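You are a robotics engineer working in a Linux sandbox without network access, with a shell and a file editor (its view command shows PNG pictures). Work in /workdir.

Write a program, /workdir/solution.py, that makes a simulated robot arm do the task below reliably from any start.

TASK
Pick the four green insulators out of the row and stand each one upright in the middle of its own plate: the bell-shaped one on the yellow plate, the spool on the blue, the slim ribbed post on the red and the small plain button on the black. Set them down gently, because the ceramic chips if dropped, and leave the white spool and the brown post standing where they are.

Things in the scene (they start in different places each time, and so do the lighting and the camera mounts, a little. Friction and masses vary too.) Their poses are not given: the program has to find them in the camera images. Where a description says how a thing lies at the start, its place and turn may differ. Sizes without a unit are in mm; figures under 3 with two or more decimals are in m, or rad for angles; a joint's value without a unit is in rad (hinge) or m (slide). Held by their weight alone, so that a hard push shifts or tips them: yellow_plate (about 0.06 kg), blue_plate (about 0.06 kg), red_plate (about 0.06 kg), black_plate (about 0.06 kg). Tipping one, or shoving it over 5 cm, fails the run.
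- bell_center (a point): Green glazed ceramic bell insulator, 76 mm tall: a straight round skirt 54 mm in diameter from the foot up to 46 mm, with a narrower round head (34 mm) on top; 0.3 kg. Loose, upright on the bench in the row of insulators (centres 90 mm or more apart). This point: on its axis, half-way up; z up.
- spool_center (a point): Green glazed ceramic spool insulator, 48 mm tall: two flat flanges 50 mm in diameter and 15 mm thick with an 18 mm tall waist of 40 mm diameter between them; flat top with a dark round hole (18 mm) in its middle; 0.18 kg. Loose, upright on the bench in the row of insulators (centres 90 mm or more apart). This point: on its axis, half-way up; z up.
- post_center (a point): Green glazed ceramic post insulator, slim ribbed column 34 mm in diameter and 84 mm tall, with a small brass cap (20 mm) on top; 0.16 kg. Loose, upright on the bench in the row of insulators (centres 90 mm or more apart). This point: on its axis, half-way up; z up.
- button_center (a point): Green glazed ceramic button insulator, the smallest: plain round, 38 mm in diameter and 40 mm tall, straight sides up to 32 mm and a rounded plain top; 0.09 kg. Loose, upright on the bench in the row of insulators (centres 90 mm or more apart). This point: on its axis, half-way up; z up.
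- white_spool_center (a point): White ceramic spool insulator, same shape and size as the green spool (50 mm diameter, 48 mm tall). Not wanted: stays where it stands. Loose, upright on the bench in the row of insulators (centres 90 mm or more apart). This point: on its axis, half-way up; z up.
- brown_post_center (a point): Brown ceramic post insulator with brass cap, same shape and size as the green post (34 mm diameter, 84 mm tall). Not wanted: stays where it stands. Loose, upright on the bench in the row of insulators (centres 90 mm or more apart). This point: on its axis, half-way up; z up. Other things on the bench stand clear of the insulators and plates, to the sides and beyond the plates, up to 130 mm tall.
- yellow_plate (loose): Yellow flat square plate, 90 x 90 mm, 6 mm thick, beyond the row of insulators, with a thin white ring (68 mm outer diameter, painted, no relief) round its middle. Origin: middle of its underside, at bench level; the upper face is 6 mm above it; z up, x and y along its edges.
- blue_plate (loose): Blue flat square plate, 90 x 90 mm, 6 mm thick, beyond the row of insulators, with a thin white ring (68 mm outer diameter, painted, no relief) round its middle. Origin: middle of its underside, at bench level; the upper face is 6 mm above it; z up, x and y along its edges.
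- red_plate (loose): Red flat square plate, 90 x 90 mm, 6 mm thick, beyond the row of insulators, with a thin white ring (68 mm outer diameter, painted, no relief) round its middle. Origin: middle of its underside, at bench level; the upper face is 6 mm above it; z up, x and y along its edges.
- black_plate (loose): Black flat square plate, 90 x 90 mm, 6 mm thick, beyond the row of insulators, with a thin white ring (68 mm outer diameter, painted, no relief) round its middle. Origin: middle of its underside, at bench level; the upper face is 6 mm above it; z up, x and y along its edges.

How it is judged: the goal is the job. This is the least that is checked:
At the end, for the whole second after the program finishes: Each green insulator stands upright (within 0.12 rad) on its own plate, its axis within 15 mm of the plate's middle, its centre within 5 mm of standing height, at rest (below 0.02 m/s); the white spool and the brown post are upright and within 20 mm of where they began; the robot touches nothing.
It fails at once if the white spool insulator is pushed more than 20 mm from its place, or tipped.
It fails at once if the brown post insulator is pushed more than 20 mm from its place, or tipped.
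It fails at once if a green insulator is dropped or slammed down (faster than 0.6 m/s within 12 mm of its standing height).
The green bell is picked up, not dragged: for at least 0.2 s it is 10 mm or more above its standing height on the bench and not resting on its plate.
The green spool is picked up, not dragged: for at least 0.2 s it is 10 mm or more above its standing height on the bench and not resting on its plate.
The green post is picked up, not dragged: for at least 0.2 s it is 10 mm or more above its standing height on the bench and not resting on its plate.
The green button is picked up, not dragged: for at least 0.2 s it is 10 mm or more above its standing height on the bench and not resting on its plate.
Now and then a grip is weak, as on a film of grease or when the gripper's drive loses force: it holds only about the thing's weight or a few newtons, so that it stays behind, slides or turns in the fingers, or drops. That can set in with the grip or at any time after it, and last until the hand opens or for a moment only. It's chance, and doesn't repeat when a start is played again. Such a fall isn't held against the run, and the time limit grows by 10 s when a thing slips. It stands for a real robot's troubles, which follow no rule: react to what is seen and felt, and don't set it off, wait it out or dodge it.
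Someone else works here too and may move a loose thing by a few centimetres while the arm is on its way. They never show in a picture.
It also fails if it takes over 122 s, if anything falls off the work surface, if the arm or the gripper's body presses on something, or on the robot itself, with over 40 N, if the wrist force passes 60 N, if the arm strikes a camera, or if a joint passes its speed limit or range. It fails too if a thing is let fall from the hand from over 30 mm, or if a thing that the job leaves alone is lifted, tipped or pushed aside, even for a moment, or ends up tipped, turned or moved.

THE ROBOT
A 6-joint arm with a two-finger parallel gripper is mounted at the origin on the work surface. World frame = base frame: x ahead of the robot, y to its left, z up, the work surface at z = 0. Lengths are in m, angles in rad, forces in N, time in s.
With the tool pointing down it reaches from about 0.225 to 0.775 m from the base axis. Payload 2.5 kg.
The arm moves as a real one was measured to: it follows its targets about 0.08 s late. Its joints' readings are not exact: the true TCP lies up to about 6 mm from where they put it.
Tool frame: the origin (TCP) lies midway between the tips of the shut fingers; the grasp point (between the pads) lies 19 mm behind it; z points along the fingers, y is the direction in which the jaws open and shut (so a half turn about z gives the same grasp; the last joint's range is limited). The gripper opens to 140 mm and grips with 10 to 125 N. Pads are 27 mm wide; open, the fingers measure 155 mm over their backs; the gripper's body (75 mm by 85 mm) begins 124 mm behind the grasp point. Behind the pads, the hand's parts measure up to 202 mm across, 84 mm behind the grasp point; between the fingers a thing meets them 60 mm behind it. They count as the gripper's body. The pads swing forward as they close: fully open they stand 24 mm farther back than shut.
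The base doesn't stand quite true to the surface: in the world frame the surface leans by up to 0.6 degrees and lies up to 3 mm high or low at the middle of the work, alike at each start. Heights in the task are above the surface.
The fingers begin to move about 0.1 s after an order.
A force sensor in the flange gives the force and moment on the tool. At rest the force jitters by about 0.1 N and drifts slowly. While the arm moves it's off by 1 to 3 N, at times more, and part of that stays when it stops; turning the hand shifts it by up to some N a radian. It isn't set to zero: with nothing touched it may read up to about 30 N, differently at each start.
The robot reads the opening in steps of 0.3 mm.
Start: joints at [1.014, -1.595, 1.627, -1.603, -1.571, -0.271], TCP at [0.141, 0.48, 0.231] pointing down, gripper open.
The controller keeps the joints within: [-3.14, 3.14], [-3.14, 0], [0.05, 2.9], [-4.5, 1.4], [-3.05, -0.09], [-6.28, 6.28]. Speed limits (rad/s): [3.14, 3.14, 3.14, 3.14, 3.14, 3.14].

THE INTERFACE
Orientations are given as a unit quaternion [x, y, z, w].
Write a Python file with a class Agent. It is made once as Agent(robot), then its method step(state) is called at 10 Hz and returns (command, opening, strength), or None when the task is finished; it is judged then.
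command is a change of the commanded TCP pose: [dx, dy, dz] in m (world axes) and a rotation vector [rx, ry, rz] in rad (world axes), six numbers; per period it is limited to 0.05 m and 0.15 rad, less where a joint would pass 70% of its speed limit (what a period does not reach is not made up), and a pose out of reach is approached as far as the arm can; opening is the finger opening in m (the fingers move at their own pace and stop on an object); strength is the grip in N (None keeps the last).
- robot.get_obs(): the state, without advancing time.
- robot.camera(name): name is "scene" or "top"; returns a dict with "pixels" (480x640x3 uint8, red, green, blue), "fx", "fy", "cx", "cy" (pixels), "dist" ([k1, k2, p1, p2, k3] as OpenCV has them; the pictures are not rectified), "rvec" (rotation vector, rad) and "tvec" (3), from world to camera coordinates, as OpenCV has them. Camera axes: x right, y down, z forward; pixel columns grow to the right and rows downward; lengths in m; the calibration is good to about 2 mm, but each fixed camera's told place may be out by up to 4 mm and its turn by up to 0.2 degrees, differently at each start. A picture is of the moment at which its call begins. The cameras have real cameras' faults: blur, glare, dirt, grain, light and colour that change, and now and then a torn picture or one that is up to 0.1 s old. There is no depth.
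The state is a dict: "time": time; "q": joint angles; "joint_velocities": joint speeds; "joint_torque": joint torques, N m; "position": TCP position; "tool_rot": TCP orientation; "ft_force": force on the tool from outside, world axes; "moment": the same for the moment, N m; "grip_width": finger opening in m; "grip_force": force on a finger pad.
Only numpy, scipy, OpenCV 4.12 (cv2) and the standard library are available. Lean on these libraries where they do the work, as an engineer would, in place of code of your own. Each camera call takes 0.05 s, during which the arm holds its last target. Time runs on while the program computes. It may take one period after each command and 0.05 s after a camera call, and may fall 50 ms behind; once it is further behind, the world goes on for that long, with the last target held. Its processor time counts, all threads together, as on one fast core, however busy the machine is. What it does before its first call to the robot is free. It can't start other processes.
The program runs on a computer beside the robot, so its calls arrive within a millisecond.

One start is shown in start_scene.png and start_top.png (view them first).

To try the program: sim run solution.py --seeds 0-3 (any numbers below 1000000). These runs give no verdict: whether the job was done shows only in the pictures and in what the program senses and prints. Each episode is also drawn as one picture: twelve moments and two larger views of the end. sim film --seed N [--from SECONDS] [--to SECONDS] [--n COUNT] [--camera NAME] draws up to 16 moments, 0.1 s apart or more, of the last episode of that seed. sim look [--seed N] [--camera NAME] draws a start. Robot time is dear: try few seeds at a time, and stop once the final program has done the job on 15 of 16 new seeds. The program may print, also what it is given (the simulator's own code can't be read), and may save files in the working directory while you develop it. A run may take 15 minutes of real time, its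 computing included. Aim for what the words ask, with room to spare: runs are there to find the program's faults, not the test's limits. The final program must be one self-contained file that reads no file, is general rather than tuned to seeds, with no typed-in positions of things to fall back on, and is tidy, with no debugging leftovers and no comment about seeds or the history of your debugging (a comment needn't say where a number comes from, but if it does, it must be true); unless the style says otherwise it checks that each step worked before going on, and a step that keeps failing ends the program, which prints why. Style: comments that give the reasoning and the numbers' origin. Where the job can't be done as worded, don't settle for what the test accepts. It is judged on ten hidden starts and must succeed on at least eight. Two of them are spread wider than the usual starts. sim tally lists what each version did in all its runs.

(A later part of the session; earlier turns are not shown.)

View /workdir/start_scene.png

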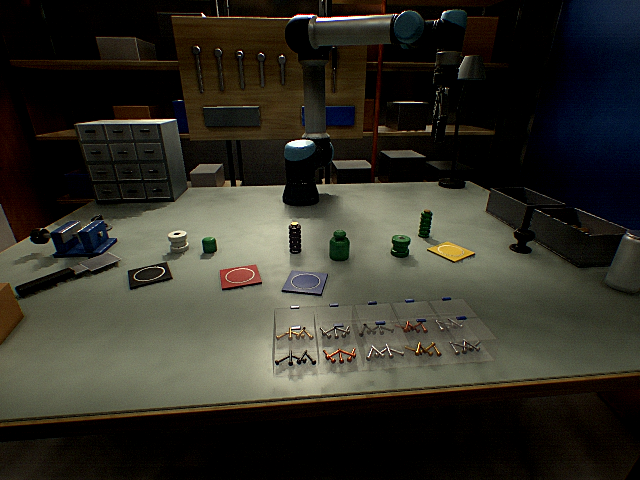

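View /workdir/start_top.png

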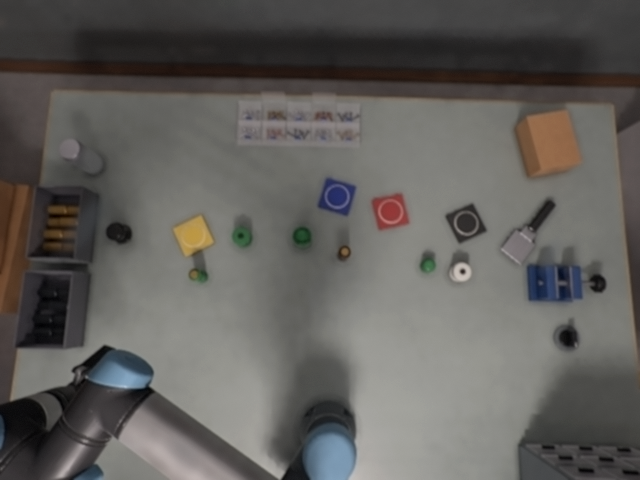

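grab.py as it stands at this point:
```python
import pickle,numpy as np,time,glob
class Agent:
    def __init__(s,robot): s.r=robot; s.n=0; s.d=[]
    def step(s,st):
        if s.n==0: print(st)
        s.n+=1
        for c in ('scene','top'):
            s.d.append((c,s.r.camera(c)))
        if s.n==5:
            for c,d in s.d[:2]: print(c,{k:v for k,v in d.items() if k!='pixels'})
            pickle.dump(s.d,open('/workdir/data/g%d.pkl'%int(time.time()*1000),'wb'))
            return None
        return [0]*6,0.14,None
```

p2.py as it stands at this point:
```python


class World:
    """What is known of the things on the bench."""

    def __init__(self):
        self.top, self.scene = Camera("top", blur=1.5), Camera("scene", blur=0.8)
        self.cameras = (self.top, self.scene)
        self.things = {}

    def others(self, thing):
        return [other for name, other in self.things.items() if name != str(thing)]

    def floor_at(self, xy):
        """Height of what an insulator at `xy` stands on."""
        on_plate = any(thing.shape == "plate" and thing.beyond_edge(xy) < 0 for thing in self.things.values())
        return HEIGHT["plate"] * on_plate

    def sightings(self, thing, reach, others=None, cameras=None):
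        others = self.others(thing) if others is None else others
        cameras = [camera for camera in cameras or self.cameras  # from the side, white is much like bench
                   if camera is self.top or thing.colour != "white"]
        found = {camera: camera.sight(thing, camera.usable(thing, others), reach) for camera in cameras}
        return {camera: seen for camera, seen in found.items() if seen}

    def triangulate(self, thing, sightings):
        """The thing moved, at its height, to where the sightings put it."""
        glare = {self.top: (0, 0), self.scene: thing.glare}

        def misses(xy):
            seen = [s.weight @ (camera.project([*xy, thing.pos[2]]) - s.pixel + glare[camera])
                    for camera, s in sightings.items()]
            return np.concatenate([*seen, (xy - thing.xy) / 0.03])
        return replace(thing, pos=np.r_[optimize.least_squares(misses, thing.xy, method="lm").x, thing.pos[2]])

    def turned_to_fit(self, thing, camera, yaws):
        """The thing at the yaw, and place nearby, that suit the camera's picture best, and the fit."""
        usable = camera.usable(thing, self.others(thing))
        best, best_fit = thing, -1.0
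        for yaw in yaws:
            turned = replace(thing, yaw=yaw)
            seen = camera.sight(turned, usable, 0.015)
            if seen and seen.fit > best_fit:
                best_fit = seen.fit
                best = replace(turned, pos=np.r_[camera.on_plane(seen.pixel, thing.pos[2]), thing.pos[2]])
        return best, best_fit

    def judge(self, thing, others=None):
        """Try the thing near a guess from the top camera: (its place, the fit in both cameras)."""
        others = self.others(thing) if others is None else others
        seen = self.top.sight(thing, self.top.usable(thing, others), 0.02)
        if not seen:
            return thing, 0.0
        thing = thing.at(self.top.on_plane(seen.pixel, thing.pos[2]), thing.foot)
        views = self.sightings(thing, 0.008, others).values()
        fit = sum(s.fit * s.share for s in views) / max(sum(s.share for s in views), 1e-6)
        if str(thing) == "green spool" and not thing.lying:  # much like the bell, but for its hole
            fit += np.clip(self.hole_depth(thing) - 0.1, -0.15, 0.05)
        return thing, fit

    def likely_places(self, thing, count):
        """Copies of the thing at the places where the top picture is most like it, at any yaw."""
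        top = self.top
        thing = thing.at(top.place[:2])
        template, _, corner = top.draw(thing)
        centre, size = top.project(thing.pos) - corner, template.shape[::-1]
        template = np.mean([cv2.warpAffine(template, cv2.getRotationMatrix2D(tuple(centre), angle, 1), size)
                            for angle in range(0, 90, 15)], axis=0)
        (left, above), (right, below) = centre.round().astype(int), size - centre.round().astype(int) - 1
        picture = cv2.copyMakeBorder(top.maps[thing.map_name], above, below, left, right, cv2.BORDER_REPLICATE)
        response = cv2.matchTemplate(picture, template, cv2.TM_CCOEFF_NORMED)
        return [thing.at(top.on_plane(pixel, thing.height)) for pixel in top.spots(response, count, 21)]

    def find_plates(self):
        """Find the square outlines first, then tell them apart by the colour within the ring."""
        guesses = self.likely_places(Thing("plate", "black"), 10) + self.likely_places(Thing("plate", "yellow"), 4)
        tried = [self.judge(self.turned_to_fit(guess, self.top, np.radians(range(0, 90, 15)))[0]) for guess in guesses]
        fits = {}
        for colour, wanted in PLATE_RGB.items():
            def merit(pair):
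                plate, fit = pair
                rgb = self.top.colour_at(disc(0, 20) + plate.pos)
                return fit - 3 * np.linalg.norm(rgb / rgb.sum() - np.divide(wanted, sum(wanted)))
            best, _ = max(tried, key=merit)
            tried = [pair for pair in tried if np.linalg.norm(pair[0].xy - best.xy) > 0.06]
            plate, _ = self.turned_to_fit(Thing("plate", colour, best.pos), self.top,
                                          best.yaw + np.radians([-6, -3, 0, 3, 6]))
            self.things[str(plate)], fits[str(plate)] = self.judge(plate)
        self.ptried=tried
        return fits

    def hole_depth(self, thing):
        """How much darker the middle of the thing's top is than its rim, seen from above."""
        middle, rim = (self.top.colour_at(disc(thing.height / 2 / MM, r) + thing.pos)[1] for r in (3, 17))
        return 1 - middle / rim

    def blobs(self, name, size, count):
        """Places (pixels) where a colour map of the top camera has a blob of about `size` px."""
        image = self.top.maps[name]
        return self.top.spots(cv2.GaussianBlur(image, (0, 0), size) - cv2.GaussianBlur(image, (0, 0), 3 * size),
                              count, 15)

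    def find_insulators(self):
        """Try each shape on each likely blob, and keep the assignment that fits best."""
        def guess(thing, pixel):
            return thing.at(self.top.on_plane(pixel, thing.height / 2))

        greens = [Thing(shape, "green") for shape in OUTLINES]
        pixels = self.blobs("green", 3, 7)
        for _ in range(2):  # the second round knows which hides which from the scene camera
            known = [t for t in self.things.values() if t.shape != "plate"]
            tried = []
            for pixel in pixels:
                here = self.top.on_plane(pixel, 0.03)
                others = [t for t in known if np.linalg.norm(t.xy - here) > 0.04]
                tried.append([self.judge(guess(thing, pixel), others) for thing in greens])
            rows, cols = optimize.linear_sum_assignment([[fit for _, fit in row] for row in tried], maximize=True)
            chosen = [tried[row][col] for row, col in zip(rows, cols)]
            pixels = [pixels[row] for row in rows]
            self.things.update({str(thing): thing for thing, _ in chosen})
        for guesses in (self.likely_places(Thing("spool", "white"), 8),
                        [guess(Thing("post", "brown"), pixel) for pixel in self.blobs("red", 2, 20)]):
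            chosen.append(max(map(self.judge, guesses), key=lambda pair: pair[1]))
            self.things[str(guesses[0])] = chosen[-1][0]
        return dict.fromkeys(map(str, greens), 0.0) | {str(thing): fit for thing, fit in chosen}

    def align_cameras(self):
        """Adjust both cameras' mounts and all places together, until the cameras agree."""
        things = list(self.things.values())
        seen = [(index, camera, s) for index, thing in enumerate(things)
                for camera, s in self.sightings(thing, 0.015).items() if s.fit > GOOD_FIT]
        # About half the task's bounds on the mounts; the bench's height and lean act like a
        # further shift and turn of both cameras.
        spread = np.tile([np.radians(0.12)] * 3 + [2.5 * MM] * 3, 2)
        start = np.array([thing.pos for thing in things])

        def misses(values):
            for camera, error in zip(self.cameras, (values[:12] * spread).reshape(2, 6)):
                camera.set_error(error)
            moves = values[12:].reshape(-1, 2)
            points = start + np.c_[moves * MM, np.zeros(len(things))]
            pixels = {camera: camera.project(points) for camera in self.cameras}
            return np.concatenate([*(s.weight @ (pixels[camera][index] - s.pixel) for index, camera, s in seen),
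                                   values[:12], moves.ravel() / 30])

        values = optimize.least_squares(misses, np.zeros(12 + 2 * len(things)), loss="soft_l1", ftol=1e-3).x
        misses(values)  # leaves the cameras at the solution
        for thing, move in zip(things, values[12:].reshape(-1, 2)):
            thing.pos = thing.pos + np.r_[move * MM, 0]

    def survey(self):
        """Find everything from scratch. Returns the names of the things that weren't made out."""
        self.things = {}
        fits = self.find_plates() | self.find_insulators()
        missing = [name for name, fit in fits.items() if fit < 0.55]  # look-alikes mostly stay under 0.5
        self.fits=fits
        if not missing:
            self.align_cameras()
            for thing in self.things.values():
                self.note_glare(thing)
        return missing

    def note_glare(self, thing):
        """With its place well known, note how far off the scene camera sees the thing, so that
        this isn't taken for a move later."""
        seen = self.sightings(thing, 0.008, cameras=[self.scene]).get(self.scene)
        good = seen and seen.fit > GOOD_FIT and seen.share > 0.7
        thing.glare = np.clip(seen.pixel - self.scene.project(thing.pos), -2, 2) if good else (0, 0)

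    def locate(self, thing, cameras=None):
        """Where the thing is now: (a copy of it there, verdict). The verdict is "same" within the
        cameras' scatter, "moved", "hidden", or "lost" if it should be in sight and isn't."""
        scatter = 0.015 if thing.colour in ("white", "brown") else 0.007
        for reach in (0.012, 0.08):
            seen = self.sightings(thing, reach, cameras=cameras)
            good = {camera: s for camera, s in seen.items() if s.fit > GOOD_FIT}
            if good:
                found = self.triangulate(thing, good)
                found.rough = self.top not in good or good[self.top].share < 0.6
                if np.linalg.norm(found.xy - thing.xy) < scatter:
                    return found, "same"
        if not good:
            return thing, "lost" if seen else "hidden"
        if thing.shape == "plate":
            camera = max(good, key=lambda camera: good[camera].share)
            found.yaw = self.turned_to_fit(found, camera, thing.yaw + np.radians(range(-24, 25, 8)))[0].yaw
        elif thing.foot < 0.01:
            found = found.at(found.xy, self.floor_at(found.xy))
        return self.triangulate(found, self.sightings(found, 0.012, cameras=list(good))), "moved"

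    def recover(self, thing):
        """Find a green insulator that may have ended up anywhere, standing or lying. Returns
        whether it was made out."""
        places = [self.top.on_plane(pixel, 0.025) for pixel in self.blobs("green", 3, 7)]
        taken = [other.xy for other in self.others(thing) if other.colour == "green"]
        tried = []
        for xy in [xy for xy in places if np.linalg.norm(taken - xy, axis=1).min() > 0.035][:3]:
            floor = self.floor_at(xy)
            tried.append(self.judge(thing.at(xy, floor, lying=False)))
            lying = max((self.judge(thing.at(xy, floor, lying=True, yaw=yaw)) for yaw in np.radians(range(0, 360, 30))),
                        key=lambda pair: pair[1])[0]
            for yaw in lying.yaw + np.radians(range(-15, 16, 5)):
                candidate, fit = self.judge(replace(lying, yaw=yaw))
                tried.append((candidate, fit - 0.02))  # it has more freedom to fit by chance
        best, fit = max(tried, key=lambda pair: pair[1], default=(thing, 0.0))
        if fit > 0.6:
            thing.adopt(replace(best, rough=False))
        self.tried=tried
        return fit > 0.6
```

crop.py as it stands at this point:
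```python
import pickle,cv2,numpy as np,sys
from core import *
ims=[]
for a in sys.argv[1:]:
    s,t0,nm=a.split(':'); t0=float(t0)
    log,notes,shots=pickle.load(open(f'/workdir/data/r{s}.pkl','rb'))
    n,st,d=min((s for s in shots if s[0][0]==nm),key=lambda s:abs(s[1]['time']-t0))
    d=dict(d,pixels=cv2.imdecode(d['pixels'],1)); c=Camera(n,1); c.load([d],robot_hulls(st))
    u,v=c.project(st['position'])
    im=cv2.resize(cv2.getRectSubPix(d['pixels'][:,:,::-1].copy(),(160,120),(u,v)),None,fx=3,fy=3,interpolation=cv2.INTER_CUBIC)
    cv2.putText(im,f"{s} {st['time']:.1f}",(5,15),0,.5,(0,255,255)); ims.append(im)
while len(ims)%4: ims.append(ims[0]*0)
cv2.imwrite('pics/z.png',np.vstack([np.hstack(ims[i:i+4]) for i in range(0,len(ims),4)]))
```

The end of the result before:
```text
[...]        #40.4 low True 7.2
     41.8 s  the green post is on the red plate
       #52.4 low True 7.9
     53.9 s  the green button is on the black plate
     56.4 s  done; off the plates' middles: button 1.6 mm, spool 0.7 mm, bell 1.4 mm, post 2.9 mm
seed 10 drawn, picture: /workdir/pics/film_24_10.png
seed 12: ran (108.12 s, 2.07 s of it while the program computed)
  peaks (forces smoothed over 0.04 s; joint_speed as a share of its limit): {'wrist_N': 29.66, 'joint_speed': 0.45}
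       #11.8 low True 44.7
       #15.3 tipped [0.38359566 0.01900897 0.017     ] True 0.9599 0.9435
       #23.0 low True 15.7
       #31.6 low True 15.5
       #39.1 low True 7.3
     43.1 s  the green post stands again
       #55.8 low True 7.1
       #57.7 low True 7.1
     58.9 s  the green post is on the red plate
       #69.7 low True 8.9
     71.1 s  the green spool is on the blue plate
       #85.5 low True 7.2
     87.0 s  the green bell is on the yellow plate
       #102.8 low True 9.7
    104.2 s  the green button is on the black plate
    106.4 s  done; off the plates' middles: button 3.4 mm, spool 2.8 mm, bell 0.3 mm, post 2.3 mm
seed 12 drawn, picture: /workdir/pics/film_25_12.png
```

```bash
cd /workdir; python3 - <<'E'
b=open('p2.py').read()
a='''        missing = [name for name, fit in fits.items() if fit < 0.55]  # look-alikes mostly stay under 0.5
'''
assert a in b
b=b.replace(a,'''        # Look-alikes among the clutter fit up to about 0.6 as plates, and less as insulators.
        missing = [name for name, fit in fits.items() if fit < (0.65 if name.endswith("plate") else 0.55)]
''')
open('p2.py','w').write(b)
E
cat p1.py p2.py p3.py | grep -v -E "self\.(p?tried|fits)=" > solution.py; awk 'length>120' solution.py; python3 -m pyflakes solution.py 2>&1 | head; time sim run solution.py --seeds 100-103
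```

```text
seed 100: ran (73.13 s, 1.48 s of it while the program computed)
  peaks (forces smoothed over 0.04 s; joint_speed as a share of its limit): {'wrist_N': 8.92, 'joint_speed': 0.33}
  printed:
     17.9 s  the green bell is on the yellow plate
     31.9 s  the green post is on the red plate
     42.2 s  the grip on the green button gave way
     58.4 s  the green spool is on the blue plate
     69.1 s  the green button is on the black plate
     71.5 s  done; off the plates' middles: button 1.7 mm, post 3.5 mm, spool 1.9 mm, bell 0.6 mm
seed 101: ran (69.28 s, 1.53 s of it while the program computed)
  peaks (forces smoothed over 0.04 s; joint_speed as a share of its limit): {'wrist_N': 16.73, 'joint_speed': 0.35}
  printed:
     14.8 s  the green button has moved by 8 mm
     19.3 s  the green spool is on the blue plate
     35.0 s  the green button is on the black plate
     46.0 s  the green post is on the red plate
     65.3 s  the green bell is on the yellow plate
     67.6 s  done; off the plates' middles: button 3.2 mm, bell 0.3 mm, spool 3.1 mm, post 1.1 mm
seed 102: ran (76.23 s, 1.12 s of it while the program computed)
  peaks (forces smoothed over 0.04 s; joint_speed as a share of its limit): {'wrist_N': 16.06, 'joint_speed': 0.35}; upsets: ['bell was moved 26 mm at 2.1 s']
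  printed:
      3.2 s  the green bell has moved by 27 mm
     15.8 s  the grip on the green bell gave way
     29.7 s  the brown post has moved by 19 mm
     34.2 s  the green post is on the red plate
     35.5 s  the brown post has moved by 19 mm
     45.3 s  the green spool is on the blue plate
     58.5 s  the green button is on the black plate
     72.2 s  the green bell is on the yellow plate
     74.6 s  done; off the plates' middles: button 2.9 mm, spool 1.4 mm, bell 1.0 mm, post 2.7 mm
seed 103: ran (80.8 s, 1.55 s of it while the program computed)
  peaks (forces smoothed over 0.04 s; joint_speed as a share of its limit): {'wrist_N': 11.53, 'joint_speed': 0.35}; upsets: ['bell was moved 18 mm at 2.1 s']
  printed:
      3.4 s  the green bell has moved by 18 mm
     17.6 s  the green bell is on the yellow plate
     29.7 s  the green post is on the red plate
     52.2 s  the green button is on the black plate
     61.7 s  the grip on the green spool gave way
     76.9 s  the green spool is on the blue plate
     79.2 s  done; off the plates' middles: button 1.7 mm, spool 3.2 mm, bell 0.9 mm, post 2.1 mm
seed 100 drawn, picture: /workdir/pics/film_29_100.png
seed 101 drawn, picture: /workdir/pics/film_29_101.png
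seed 102 drawn, picture: /workdir/pics/film_29_102.png
seed 103 drawn, picture: /workdir/pics/film_29_103.png
4 run

real	2m51.375s
user	0m0.028s
sys	0m0.008s
```

View /workdir/pics/film_29_102.png

```bash
cd /workdir; sim film --seed 102 --from 26 --to 36 --n 6 --camera top; sim film --seed 103 --from 33 --to 52 --n 16 --camera scene;  cat > ends.py <<'E'
import cv2,sys,glob,numpy as np
rows=[]
for s in sys.argv[1:]:
    f=sorted(glob.glob(f'pics/film_*_{s}.png'),key=lambda n:int(n.split('_')[1]))[-1]; im=cv2.imread(f)
    r=np.hstack([im[:225,:300][70:180],])
    a=cv2.resize(im[675+130:675+310,100:520],None,fx=1.5,fy=1.5); b=cv2.resize(im[675+175:675+310,700:1120],(840,270)); c=cv2.resize(im[85:153,50:260],(500,162)); c=np.vstack([c,np.zeros((108,500,3),'u1')])
    cv2.putText(c,f'{s}: start | end top | end scene',(5,220),0,.8,(0,255,255),2); rows.append(np.hstack([c,a,b]))
cv2.imwrite('pics/z.png',np.vstack(rows))
E
python3 ends.py 100 101 102 103
```

View /workdir/pics/z.png

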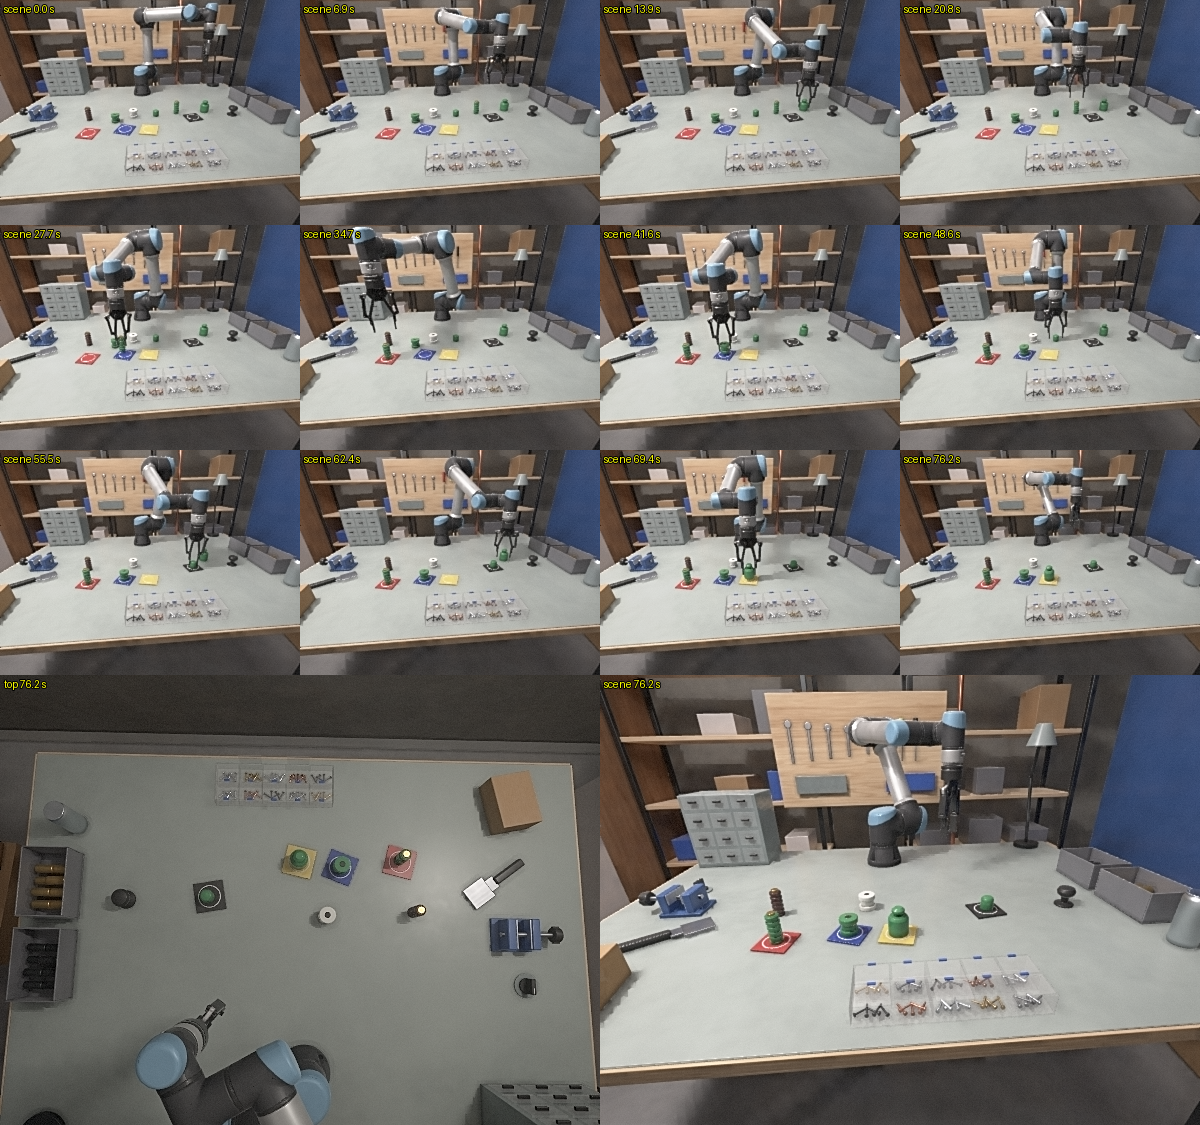

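```text
picture: /workdir/pics/part_2_102.png
picture: /workdir/pics/part_3_103.png
```

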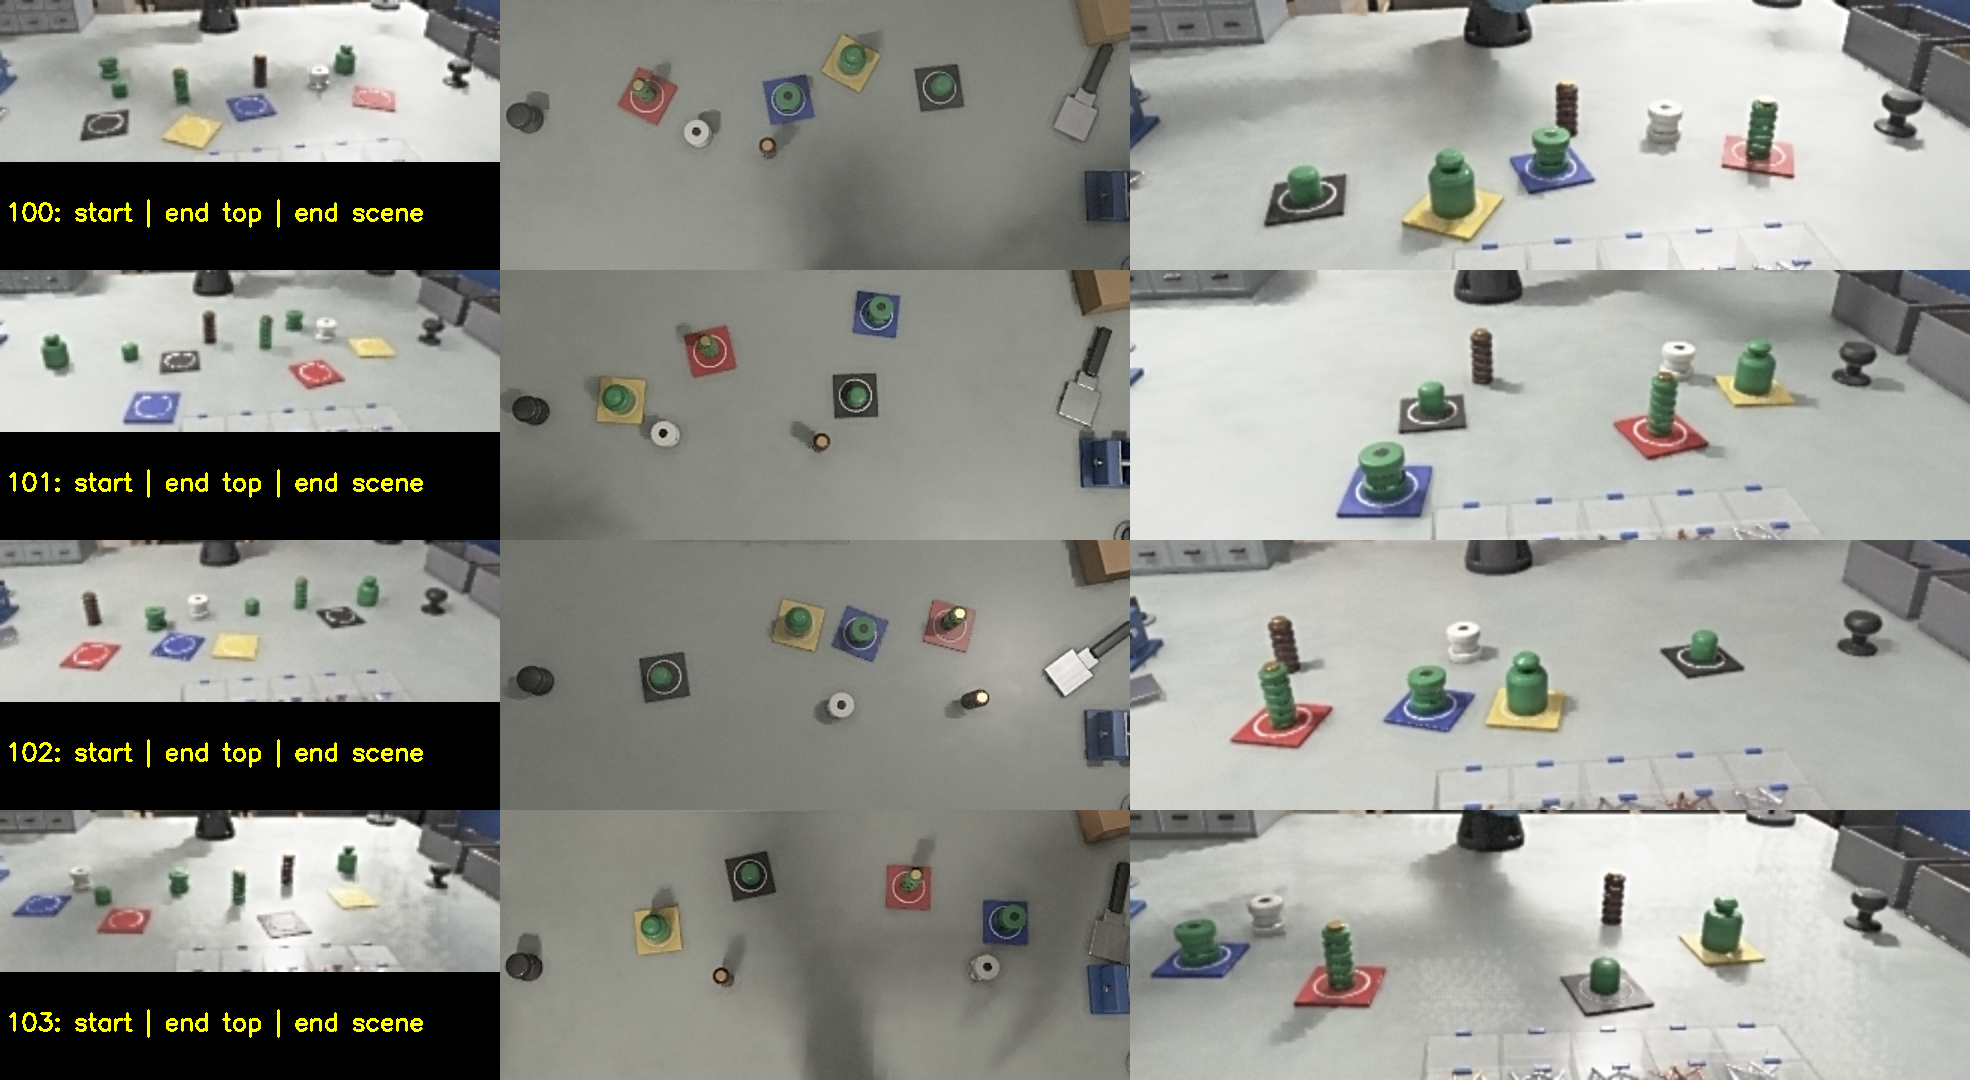

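```bash
cd /workdir; sim film --seed 102 --from 0 --to 76 --n 2 --camera top; sim film --seed 100 --from 36.5 --to 40.5 --n 4 --camera scene; sim film --seed 103 --from 57 --to 60 --n 4 --camera scene; python3 -c "
import cv2,glob
for f in sorted(glob.glob('pics/part_*')): print(f,cv2.imread(f).shape)"
```

View /workdir/pics/part_2_102.png

```text
picture: /workdir/pics/part_4_102.png
picture: /workdir/pics/part_5_100.png
picture: /workdir/pics/part_6_103.png
pics/part_0_6.png (675, 1200, 3)
pics/part_1_7.png (900, 1200, 3)
pics/part_2_102.png (600, 1200, 3)
pics/part_3_103.png (900, 1200, 3)
pics/part_4_102.png (450, 1200, 3)
pics/part_5_100.png (900, 1200, 3)
pics/part_6_103.png (900, 1200, 3)
```

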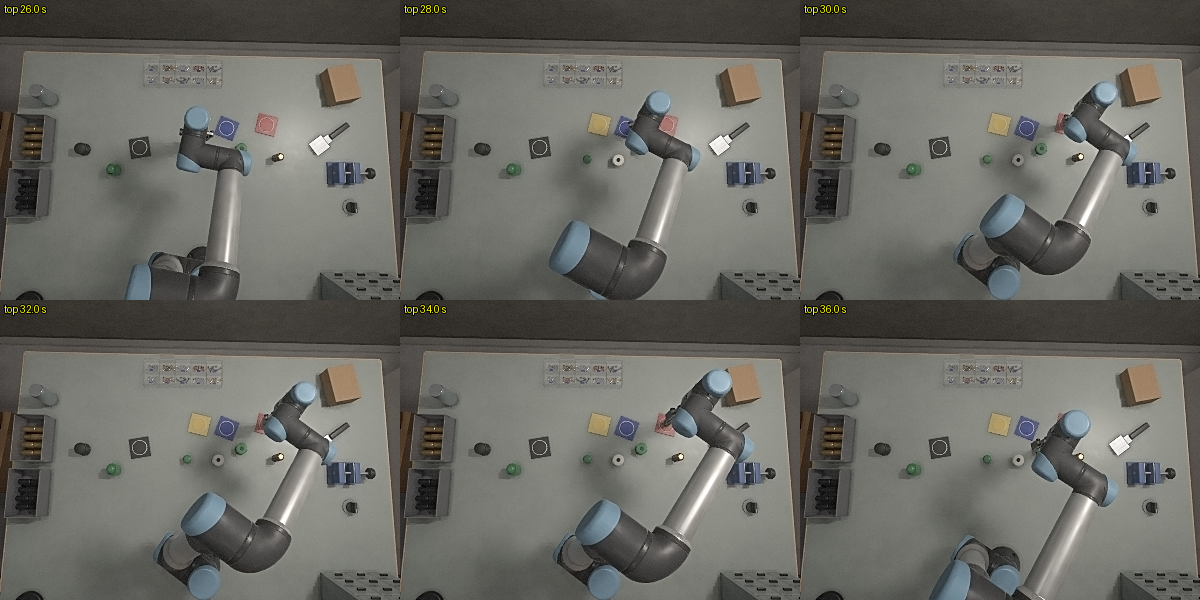

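```bash
cd /workdir; sim run grab.py --seeds 102 >/dev/null; mv data/g*.pkl data/s12.pkl
sed -i 's/range(12)/range(13)/; s/ims\[6:\]/ims[6:12]/' t.py; sed -i '/for th in list(w.things.values()):/,/^    print()/d' t.py
for v in 0.8 0.55 0.4; do cat p1.py p2.py p3.py | sed "s/\"brown\": 0.8,/\"brown\": $v,/" > core.py; echo $v; python3 t.py | grep -o -E "\('brown.*|\['.*'\]"; done
python3 -c "
import cv2,numpy as np
o=[]
for f in ('part_5_100','part_6_103'):
    im=cv2.imread('pics/'+f+'.png'); o.append(np.hstack([cv2.resize(im[y+150:y+300,x+100:x+330],None,fx=2,fy=2) for y in (0,450) for x in (0,600)]))
cv2.imwrite('pics/z.png',np.vstack(o))"
```

View /workdir/pics/z.png

```text
0.8
('brown post', 'scene') fit [0.4  0.43 0.8  0.86] med [-0.55 -0.99] std [2.94 1.38] max [8.01 2.9 ]
('brown post', 'top') fit [0.82 0.82 0.87 0.93] med [0.61 0.91] std [1.58 5.12] max [ 5.18 11.33]
0.55
('brown post', 'scene') fit [0.47 0.53 0.79 0.86] med [ 3.1  -1.51] std [3.23 1.97] max [9.81 6.01]
('brown post', 'top') fit [0.8  0.86 0.88 0.93] med [0.21 0.63] std [1.03 3.75] max [2.96 9.42]
0.4
('brown post', 'scene') fit [0.5  0.66 0.77 0.81] med [ 5.91 -1.46] std [3.67 2.92] max [12.64  9.13]
('brown post', 'top') fit [0.78 0.88 0.88 0.91] med [0.   0.11] std [0.53 2.32] max [1.3  6.32]
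```

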